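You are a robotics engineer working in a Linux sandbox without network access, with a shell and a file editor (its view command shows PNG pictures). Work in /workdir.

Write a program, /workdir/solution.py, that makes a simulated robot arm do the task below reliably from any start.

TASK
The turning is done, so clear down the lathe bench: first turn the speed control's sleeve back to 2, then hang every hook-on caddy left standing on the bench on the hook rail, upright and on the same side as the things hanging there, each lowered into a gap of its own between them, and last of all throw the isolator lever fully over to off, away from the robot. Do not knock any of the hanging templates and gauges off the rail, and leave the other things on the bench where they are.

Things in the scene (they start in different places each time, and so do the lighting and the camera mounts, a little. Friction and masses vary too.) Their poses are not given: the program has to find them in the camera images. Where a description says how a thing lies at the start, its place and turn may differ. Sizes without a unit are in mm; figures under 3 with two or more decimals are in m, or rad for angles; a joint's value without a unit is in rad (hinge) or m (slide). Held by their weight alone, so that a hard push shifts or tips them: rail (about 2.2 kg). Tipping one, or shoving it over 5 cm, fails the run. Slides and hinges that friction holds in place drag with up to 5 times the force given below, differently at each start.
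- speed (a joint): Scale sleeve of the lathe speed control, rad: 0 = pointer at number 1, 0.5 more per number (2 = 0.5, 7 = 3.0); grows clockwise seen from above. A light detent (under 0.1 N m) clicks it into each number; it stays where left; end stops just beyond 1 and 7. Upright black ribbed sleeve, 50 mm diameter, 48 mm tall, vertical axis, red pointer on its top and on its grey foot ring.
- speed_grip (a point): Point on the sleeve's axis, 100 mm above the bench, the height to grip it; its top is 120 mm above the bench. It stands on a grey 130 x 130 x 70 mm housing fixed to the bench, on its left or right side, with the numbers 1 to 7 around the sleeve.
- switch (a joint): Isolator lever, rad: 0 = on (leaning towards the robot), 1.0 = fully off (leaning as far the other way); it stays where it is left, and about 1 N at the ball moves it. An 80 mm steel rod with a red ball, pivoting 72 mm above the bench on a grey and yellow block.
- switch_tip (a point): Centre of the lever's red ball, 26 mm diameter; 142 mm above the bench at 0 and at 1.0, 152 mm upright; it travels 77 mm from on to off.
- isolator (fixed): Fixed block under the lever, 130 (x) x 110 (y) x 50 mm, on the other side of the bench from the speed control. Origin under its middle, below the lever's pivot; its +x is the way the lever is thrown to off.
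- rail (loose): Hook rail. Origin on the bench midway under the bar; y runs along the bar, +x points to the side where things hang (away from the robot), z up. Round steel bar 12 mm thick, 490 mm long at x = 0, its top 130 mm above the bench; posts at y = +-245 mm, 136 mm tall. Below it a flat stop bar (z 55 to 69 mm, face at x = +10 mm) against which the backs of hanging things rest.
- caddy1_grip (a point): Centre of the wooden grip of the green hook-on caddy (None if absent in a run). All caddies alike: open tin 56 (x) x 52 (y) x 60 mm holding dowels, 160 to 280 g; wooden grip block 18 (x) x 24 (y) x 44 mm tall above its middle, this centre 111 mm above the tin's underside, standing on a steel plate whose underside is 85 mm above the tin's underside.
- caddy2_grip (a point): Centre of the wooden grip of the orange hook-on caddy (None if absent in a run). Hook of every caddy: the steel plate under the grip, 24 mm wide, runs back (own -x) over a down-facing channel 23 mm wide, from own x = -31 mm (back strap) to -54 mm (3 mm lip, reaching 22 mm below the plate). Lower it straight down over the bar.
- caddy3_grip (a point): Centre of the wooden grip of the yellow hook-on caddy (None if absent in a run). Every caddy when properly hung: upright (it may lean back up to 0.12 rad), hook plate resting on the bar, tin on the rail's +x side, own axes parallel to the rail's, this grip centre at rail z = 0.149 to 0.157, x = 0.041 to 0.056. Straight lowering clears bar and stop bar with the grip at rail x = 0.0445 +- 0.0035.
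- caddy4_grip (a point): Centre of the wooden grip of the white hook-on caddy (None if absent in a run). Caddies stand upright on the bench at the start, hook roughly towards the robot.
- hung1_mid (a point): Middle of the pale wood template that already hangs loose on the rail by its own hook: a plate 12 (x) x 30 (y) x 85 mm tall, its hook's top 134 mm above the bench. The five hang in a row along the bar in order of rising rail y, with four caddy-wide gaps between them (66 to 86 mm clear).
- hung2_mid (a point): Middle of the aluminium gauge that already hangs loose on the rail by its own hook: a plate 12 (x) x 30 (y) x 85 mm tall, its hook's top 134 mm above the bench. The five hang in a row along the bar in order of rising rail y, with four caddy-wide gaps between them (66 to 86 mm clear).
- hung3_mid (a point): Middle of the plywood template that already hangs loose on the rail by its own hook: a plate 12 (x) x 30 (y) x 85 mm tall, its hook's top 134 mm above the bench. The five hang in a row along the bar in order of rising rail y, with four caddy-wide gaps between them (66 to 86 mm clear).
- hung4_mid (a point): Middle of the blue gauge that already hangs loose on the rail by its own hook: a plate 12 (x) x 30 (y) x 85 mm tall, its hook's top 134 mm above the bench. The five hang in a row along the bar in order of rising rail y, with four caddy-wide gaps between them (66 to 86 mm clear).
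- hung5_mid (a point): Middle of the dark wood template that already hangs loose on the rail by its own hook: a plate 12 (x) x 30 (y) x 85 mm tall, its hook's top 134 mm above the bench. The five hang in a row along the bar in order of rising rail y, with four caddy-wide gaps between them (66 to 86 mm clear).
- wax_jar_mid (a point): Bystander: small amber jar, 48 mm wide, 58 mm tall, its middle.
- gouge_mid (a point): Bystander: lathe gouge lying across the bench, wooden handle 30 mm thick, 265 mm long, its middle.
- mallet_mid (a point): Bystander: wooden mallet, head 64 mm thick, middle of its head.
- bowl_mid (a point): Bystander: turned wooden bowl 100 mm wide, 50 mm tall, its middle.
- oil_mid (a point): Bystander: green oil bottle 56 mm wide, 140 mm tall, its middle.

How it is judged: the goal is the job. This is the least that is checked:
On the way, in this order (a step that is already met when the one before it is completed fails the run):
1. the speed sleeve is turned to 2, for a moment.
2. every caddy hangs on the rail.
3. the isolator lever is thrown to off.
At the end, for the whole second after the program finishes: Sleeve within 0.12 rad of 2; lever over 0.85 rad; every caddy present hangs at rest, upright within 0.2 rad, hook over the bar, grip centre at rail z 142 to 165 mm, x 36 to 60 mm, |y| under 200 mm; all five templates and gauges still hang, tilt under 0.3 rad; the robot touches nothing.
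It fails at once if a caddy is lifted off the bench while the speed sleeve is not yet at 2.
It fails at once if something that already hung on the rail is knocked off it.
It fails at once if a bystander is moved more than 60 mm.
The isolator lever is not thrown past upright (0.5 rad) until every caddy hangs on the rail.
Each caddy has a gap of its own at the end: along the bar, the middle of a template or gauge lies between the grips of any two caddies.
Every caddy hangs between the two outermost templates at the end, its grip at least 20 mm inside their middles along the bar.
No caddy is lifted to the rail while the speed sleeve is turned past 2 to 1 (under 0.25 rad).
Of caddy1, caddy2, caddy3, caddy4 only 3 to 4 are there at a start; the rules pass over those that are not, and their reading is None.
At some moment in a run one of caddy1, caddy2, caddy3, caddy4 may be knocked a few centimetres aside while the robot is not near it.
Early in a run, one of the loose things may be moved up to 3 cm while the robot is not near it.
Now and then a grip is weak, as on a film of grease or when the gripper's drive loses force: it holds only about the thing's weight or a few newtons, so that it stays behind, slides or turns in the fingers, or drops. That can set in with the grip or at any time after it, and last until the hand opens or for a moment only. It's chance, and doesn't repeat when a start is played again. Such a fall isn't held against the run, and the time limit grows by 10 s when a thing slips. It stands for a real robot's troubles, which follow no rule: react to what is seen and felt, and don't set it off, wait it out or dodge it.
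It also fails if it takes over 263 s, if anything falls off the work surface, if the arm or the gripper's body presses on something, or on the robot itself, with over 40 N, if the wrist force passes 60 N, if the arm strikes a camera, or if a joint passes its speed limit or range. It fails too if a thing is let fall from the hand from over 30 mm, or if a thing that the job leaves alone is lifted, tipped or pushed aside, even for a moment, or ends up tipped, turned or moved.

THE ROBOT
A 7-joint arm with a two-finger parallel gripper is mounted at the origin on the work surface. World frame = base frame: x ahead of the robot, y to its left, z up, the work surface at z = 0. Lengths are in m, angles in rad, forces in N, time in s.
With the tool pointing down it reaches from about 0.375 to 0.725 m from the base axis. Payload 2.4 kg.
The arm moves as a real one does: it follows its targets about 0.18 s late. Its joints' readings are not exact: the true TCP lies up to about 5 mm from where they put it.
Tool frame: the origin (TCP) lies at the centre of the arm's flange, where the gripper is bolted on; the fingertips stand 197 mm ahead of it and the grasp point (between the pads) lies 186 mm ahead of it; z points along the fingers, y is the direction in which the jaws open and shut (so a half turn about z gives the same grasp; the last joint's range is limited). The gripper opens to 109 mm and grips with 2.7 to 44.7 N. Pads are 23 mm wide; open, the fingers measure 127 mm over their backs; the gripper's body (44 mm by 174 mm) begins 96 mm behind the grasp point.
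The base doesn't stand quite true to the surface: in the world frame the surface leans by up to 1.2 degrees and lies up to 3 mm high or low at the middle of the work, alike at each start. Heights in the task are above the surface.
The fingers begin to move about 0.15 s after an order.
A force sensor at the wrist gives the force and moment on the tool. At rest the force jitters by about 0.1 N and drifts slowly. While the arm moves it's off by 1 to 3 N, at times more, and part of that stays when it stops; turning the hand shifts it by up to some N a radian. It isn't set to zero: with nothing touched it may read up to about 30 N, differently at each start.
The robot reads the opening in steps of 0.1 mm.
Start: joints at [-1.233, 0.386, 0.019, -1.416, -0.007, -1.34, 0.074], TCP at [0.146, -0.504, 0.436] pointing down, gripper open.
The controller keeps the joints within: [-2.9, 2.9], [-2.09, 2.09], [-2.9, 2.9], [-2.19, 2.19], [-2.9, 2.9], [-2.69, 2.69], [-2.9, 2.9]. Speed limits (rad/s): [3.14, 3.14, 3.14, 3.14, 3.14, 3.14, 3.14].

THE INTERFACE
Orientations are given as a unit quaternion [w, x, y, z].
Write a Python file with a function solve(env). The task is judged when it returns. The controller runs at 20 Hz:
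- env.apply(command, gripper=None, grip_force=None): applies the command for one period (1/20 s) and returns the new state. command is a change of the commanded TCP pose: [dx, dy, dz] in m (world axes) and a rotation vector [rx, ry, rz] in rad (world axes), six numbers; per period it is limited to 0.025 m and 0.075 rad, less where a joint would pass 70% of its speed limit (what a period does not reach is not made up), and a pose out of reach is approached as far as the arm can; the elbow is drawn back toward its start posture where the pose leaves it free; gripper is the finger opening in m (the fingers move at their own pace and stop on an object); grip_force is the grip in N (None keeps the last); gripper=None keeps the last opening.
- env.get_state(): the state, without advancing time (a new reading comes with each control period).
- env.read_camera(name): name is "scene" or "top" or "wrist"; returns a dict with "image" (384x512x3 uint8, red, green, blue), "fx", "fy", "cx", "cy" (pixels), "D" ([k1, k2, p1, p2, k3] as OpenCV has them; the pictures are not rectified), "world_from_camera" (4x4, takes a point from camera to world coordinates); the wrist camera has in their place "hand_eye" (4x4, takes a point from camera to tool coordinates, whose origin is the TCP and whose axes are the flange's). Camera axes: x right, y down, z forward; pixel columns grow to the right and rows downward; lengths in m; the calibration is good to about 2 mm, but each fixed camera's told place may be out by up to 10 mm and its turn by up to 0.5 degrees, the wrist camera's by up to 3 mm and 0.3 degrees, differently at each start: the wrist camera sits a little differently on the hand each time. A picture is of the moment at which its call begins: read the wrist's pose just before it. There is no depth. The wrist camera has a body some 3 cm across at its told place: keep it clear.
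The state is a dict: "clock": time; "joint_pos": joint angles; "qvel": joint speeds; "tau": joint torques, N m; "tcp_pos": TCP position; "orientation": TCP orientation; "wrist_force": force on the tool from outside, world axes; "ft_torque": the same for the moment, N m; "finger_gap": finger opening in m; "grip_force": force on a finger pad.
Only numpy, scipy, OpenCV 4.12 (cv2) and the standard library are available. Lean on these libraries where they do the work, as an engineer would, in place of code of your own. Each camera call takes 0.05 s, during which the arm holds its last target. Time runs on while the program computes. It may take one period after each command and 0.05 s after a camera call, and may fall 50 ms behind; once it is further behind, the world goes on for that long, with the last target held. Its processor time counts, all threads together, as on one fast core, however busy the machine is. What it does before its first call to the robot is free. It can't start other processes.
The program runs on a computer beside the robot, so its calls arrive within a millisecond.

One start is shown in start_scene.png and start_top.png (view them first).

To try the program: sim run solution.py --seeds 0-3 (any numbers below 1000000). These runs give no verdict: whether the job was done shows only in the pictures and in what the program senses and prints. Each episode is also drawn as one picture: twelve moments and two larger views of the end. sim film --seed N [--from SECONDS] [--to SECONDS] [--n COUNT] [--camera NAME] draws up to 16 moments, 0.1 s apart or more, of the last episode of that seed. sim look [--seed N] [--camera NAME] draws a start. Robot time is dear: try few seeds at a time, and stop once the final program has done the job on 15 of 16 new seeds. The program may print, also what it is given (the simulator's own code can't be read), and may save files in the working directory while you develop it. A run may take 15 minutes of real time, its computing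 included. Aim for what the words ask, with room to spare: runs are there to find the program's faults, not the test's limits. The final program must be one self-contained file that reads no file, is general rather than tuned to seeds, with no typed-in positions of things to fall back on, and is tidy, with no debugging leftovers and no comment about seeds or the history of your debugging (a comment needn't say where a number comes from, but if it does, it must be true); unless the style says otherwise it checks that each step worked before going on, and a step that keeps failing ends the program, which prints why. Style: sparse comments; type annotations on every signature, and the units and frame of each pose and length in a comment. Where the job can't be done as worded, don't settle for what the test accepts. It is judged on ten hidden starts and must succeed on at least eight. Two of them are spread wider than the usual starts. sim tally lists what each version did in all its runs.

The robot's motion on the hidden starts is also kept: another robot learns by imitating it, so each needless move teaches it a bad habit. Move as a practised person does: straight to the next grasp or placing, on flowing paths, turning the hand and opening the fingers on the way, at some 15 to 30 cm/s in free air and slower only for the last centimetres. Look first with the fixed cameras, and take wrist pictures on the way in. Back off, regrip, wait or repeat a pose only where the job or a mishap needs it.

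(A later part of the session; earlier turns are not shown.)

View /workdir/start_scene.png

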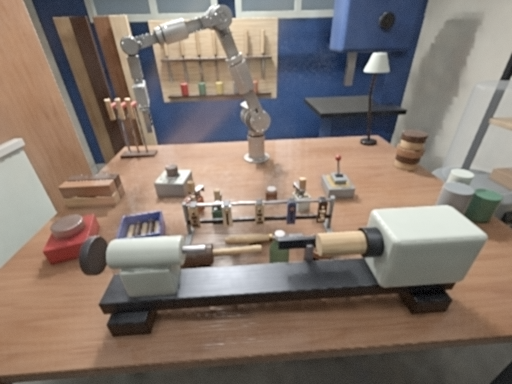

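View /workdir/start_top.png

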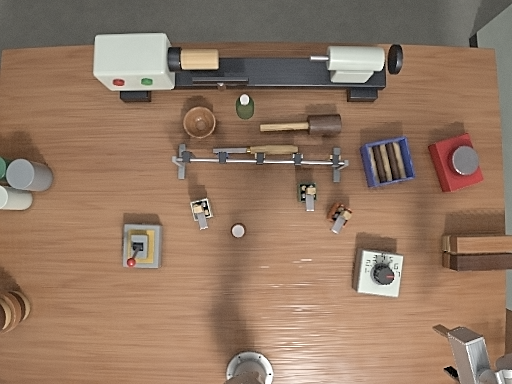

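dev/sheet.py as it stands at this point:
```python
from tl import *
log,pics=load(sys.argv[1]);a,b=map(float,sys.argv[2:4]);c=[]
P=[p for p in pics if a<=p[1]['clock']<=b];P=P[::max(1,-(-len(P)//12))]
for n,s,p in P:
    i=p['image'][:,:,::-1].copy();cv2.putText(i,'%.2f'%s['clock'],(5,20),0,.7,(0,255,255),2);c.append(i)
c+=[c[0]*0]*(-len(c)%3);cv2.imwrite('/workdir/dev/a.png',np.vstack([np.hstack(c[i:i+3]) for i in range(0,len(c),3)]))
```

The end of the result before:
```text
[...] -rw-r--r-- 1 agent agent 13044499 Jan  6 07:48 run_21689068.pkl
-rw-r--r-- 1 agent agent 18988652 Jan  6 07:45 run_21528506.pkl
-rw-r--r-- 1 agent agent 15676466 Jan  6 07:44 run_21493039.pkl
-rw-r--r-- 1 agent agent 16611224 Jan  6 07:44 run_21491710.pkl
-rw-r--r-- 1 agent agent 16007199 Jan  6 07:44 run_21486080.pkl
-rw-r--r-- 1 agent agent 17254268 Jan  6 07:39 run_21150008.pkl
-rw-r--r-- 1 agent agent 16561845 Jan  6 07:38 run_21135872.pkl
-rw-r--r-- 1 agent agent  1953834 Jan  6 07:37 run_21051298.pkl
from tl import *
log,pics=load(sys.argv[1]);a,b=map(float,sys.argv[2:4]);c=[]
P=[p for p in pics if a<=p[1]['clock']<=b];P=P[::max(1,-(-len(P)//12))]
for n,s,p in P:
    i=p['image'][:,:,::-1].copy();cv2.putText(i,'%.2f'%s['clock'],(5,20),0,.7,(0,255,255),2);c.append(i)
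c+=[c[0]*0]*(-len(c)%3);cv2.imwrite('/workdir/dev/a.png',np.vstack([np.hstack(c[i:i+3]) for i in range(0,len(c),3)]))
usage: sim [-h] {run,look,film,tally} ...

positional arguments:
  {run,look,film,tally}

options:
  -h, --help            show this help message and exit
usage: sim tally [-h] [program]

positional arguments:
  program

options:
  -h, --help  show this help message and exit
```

```bash
cd /workdir/dev && cat tl.py; cat > df.py <<'E'
from tl import *
rows=[]
for id in sys.argv[1:]:
    log,pics=load(id);T=[p for p in pics if p[0]=='top']
    print(id,[round(p[1]['clock'],1) for p in T])
    g=lambda p:cv2.cvtColor(p[2]['image'],cv2.COLOR_RGB2GRAY)[60:280,110:410]
    r=[]
    for p in (T[1],T[-1]):
        i=cv2.resize(np.dstack([g(T[0]),g(p),g(p)]),None,fx=2,fy=2,interpolation=cv2.INTER_CUBIC);cv2.putText(i,'%s %.1f'%(id,p[1]['clock']),(5,20),0,.7,(0,255,255),2);r.append(i)
    rows.append(np.hstack(r))
cv2.imwrite('a.png',np.vstack(rows))
E
python df.py 9068 9208 7957; cp a.png b.png; python df.py 3162 8226 7585
```

View /workdir/dev/b.png

View /workdir/dev/a.png

```text
import pickle,glob,time,sys
sys.path.insert(0,'/workdir/dev')
sys.path.insert(0,"/workdir");from solution import *
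np.set_printoptions(precision=4,suppress=True,linewidth=170)
D0=pickle.load(open(glob.glob('/workdir/dev/data/start_0*')[0],'rb'))
def tcp(s):
    T=np.eye(4);T[:3,:3]=Rotation.from_quat(s['orientation'],scalar_first=True).as_matrix();T[:3,3]=s['tcp_pos'];return T
def draw(img,view,shape,pose,k=1,col=(0,255,0),off=(0,0)):
    eye=carry(np.linalg.inv(pose),view.pose[:3,3]);sw=np.cross(shape.tangents,shape.points-eye)
    p=shape.points+shape.bulge[:,None]*sw/np.linalg.norm(sw,axis=1,keepdims=True)
    v=~shape.hides(eye,p)&view.shows(carry(pose,p))
    if v.any():
        for u in view.project(carry(pose,p[v]))[0]: cv2.circle(img,tuple(np.rint(((u-off+.5)*k-.5)*16).astype(int)),14,col,-1,cv2.LINE_AA,4)
def load(n):
    log,pics=pickle.load(open(glob.glob('/workdir/dev/data/run_*%s*'%n)[0],'rb'))
    for _,_,c in pics: c['image']=cv2.imdecode(c['image'],1)[:,:,::-1].copy()
    return log,pics
9068 [0.1, 5.6, 11.3, 16.9, 23.9, 26.1]
9208 [0.1, 7.8, 14.3, 20.3, 26.2, 29.2]
7957 [0.1, 4.3, 10.8, 16.3, 21.7, 28.7, 31.5]
3162 [0.1, 8.5, 15.5, 21.0, 26.9, 32.2, 35.2]
8226 [0.1, 4.7, 10.4, 15.8, 22.0, 24.3]
7585 [0.1, 7.4, 13.1, 18.8, 24.8, 31.6, 34.8]
```

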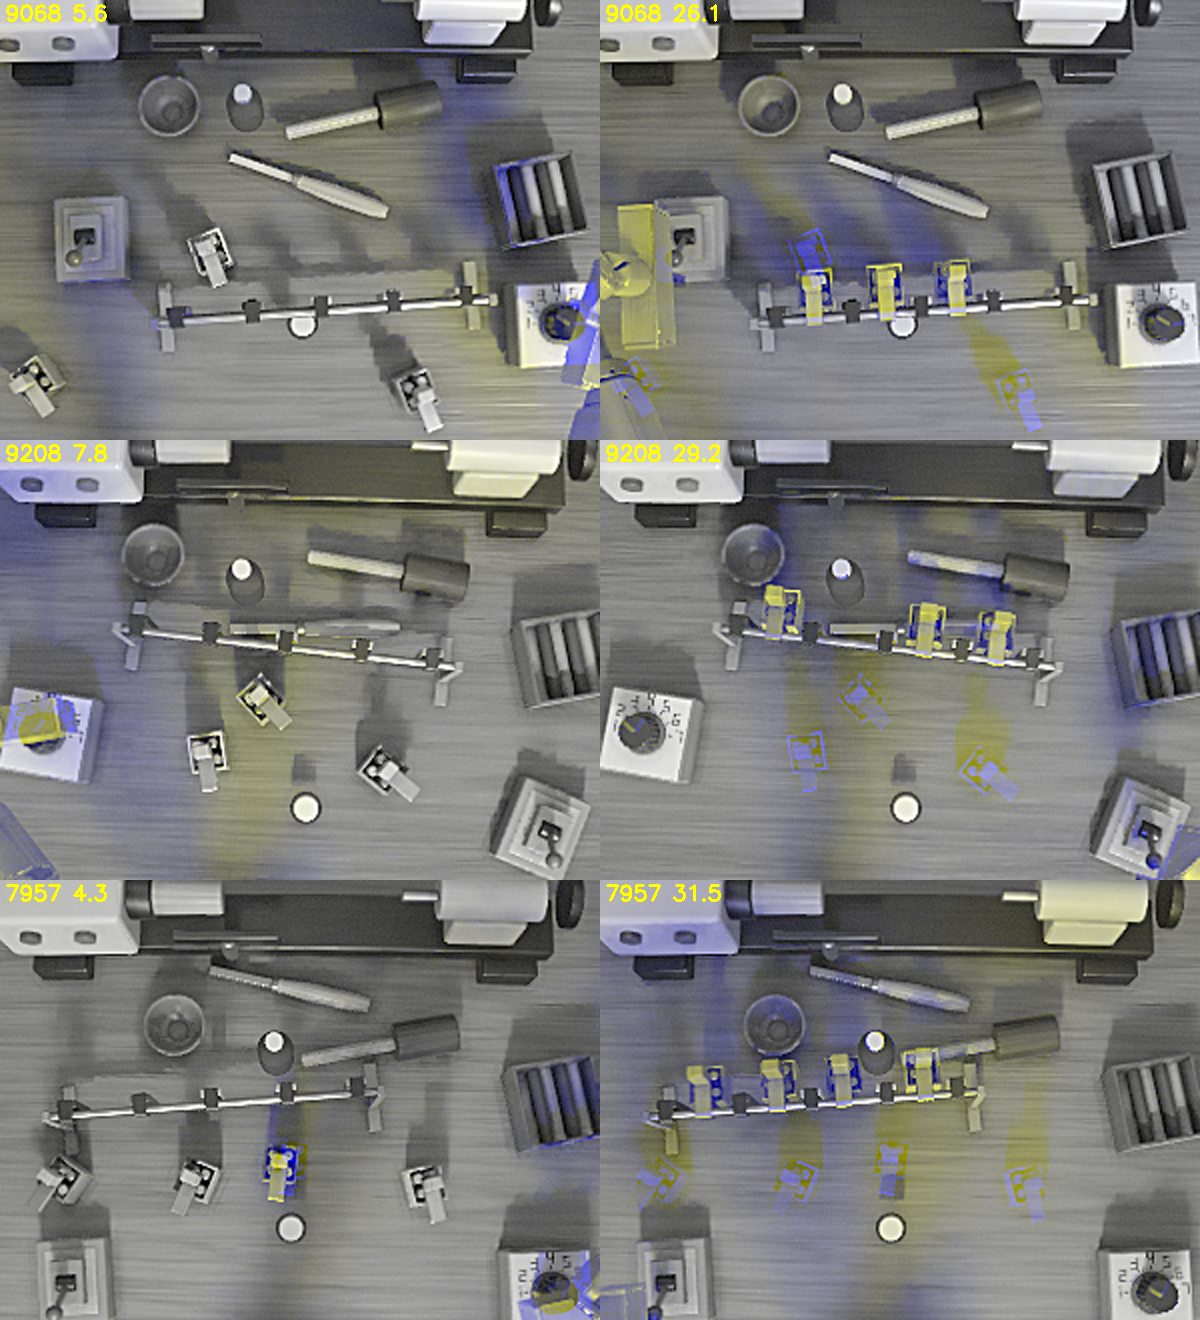

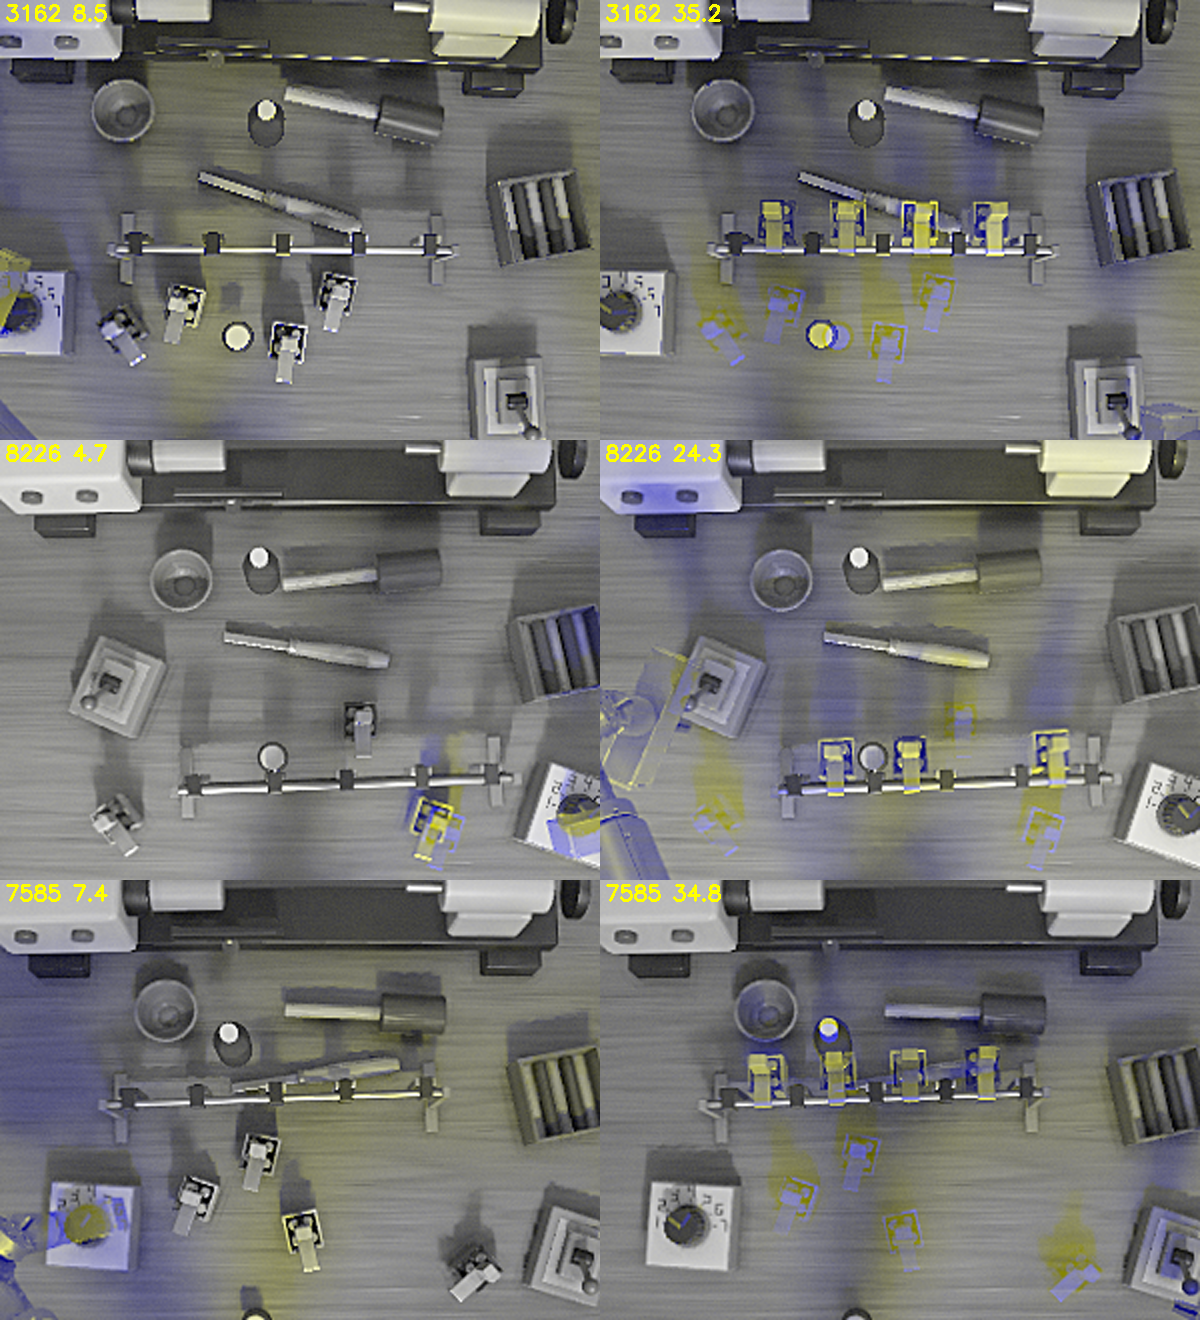

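```bash
cd /workdir && sim film --seed 8 --from 8 --to 15.5 --n 16 --camera top; sim film --seed 110 --from 16.5 --to 20 --n 12 --camera scene; cd dev; python sheet.py 7585 16.3 20
```

```text
picture: /workdir/pics/part_1_8.png
picture: /workdir/pics/part_2_110.png
```

View /workdir/pics/part_1_8.png

View /workdir/pics/part_2_110.png

View /workdir/dev/a.png

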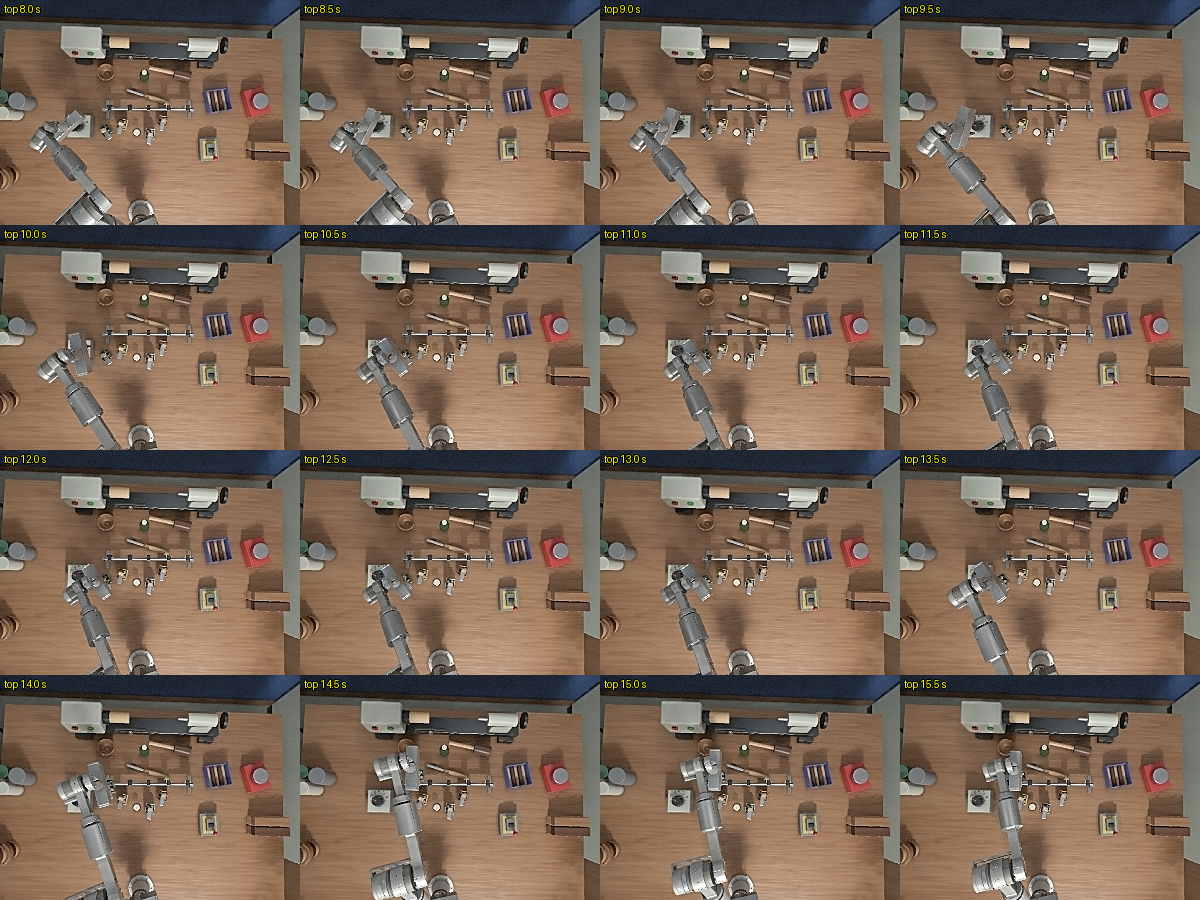

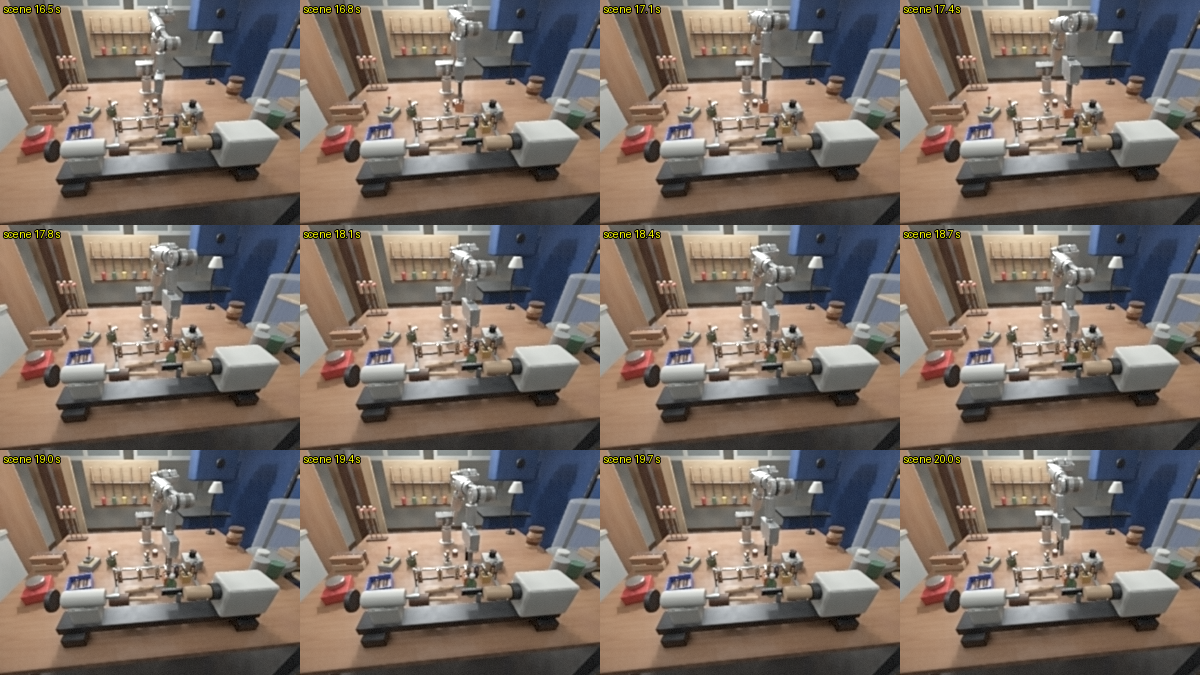

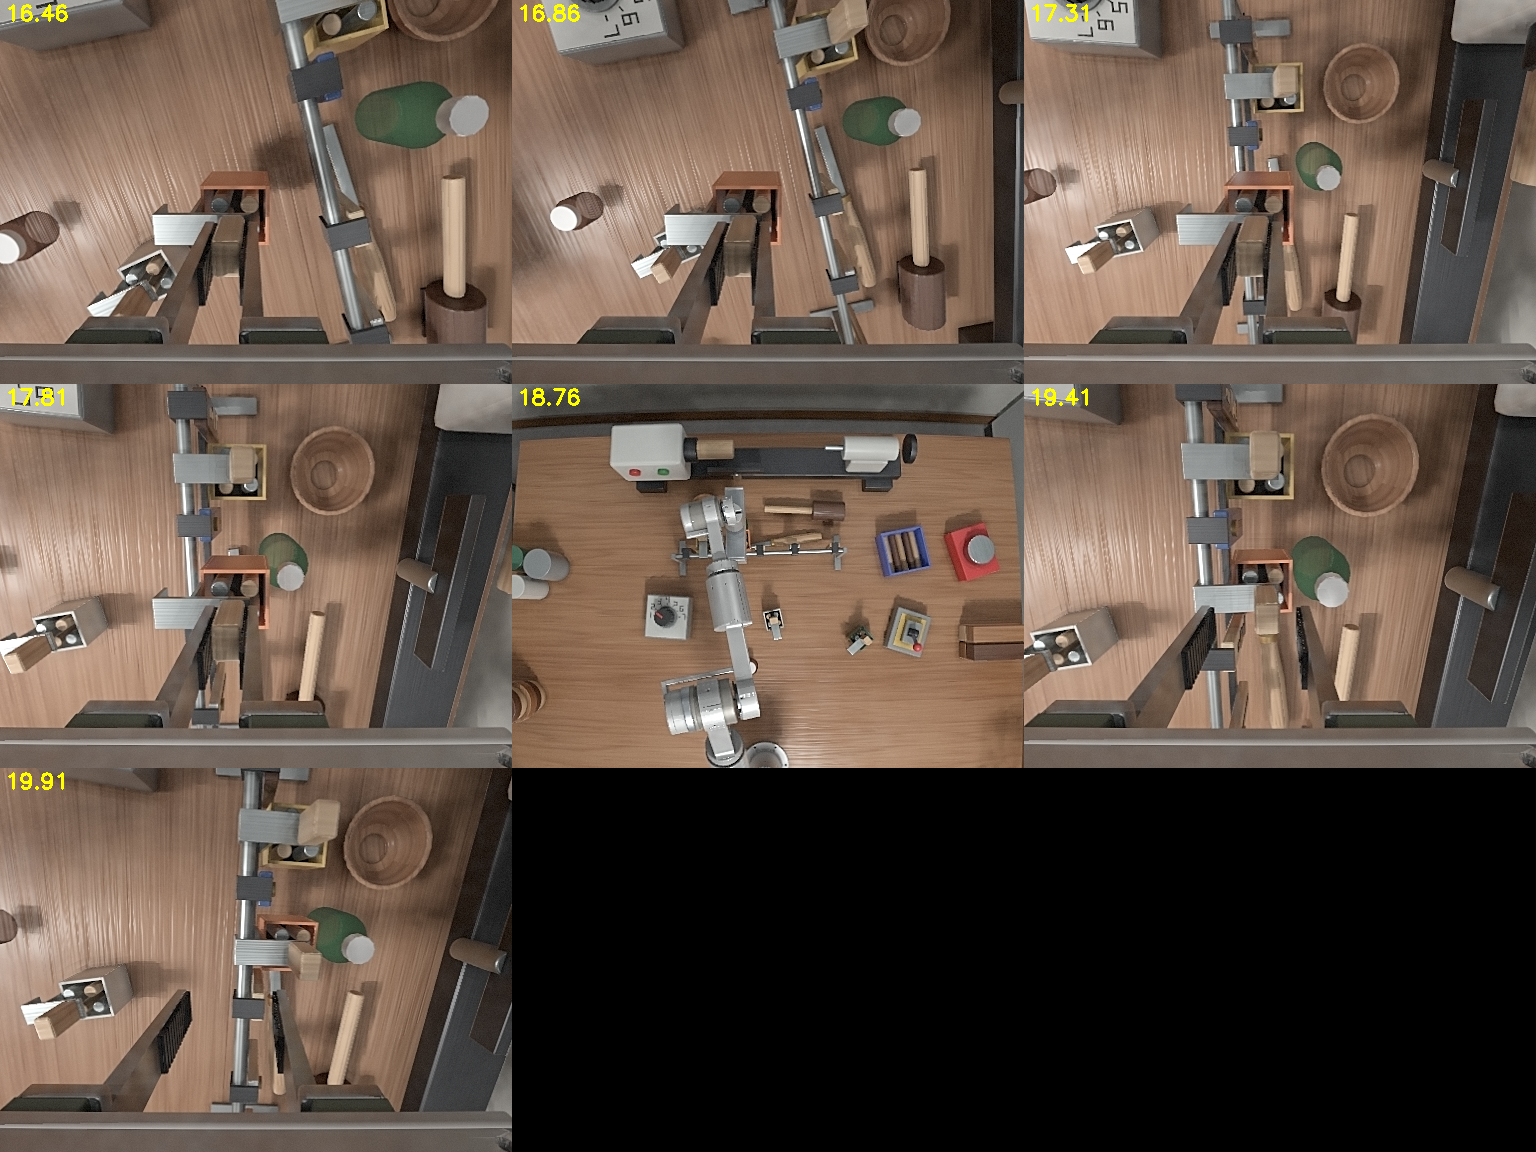

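```bash
cd /workdir/dev && cat > jar.py <<'E'
from tl import *
for id in sys.argv[1:]:
    log,pics=load(id)
    for n,s,p in pics:
        if n=='top':
            sc,pose=search(View(p,p['world_from_camera']),JAR_PATTERN,make_pose([.5,0,0]),(.3,.5),[0.])[0]
            print(id,round(s['clock'],1),round(sc,2),pose[:2,3],'tcp',np.array(s['tcp_pos']))
E
python jar.py 3162 8506 3039 1710 6080; cd ..; sim film --seed 8 --from 15.5 --to 27 --n 16 --camera top
```

```text
3162 0.1 0.83 [0.464 0.033] tcp [ 0.1467 -0.5038  0.4347]
3162 8.5 0.95 [0.464 0.033] tcp [0.4902 0.3608 0.28  ]
3162 15.5 0.91 [0.467 0.057] tcp [0.6326 0.1296 0.3344]
3162 21.0 0.5 [ 0.503 -0.114] tcp [0.6354 0.0248 0.334 ]
3162 26.9 0.96 [0.467 0.057] tcp [ 0.6381 -0.0801  0.3356]
3162 32.2 0.95 [0.467 0.057] tcp [ 0.6401 -0.1857  0.3349]
3162 35.2 0.89 [0.467 0.057] tcp [ 0.3057 -0.3874  0.325 ]
8506 0.1 0.83 [0.464 0.033] tcp [ 0.1467 -0.5038  0.4347]
8506 8.6 0.94 [0.464 0.033] tcp [0.4899 0.3603 0.2803]
3039 0.1 1.0 [ 0.422 -0.039] tcp [ 0.1467 -0.5038  0.4347]
3039 7.6 1.0 [ 0.422 -0.039] tcp [0.5214 0.3596 0.2804]
3039 14.1 1.0 [ 0.422 -0.039] tcp [0.7092 0.1553 0.3341]
3039 21.3 0.55 [ 0.458 -0.18 ] tcp [ 0.6925 -0.0566  0.3349]
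3039 27.1 1.0 [ 0.422 -0.039] tcp [ 0.6833 -0.1588  0.3348]
3039 30.1 1.0 [ 0.422 -0.039] tcp [ 0.3305 -0.3677  0.3248]
1710 0.1 0.96 [ 0.323 -0.039] tcp [ 0.1467 -0.5038  0.4347]
1710 4.7 0.96 [ 0.323 -0.039] tcp [ 0.4289 -0.3797  0.2866]
1710 10.5 0.51 [0.479 0.015] tcp [ 0.6902 -0.1549  0.3352]
1710 16.6 0.46 [ 0.662 -0.165] tcp [ 0.6867 -0.0467  0.3342]
1710 22.0 0.96 [ 0.323 -0.039] tcp [0.6828 0.0588 0.3341]
1710 29.8 0.94 [ 0.323 -0.039] tcp [0.6806 0.1613 0.3336]
1710 32.5 0.94 [ 0.323 -0.039] tcp [0.4273 0.3672 0.3192]
6080 0.1 0.89 [ 0.452 -0.015] tcp [ 0.1467 -0.5038  0.4347]
6080 4.4 0.89 [ 0.452 -0.015] tcp [ 0.3671 -0.41    0.2872]
picture: /workdir/pics/part_3_8.png
```

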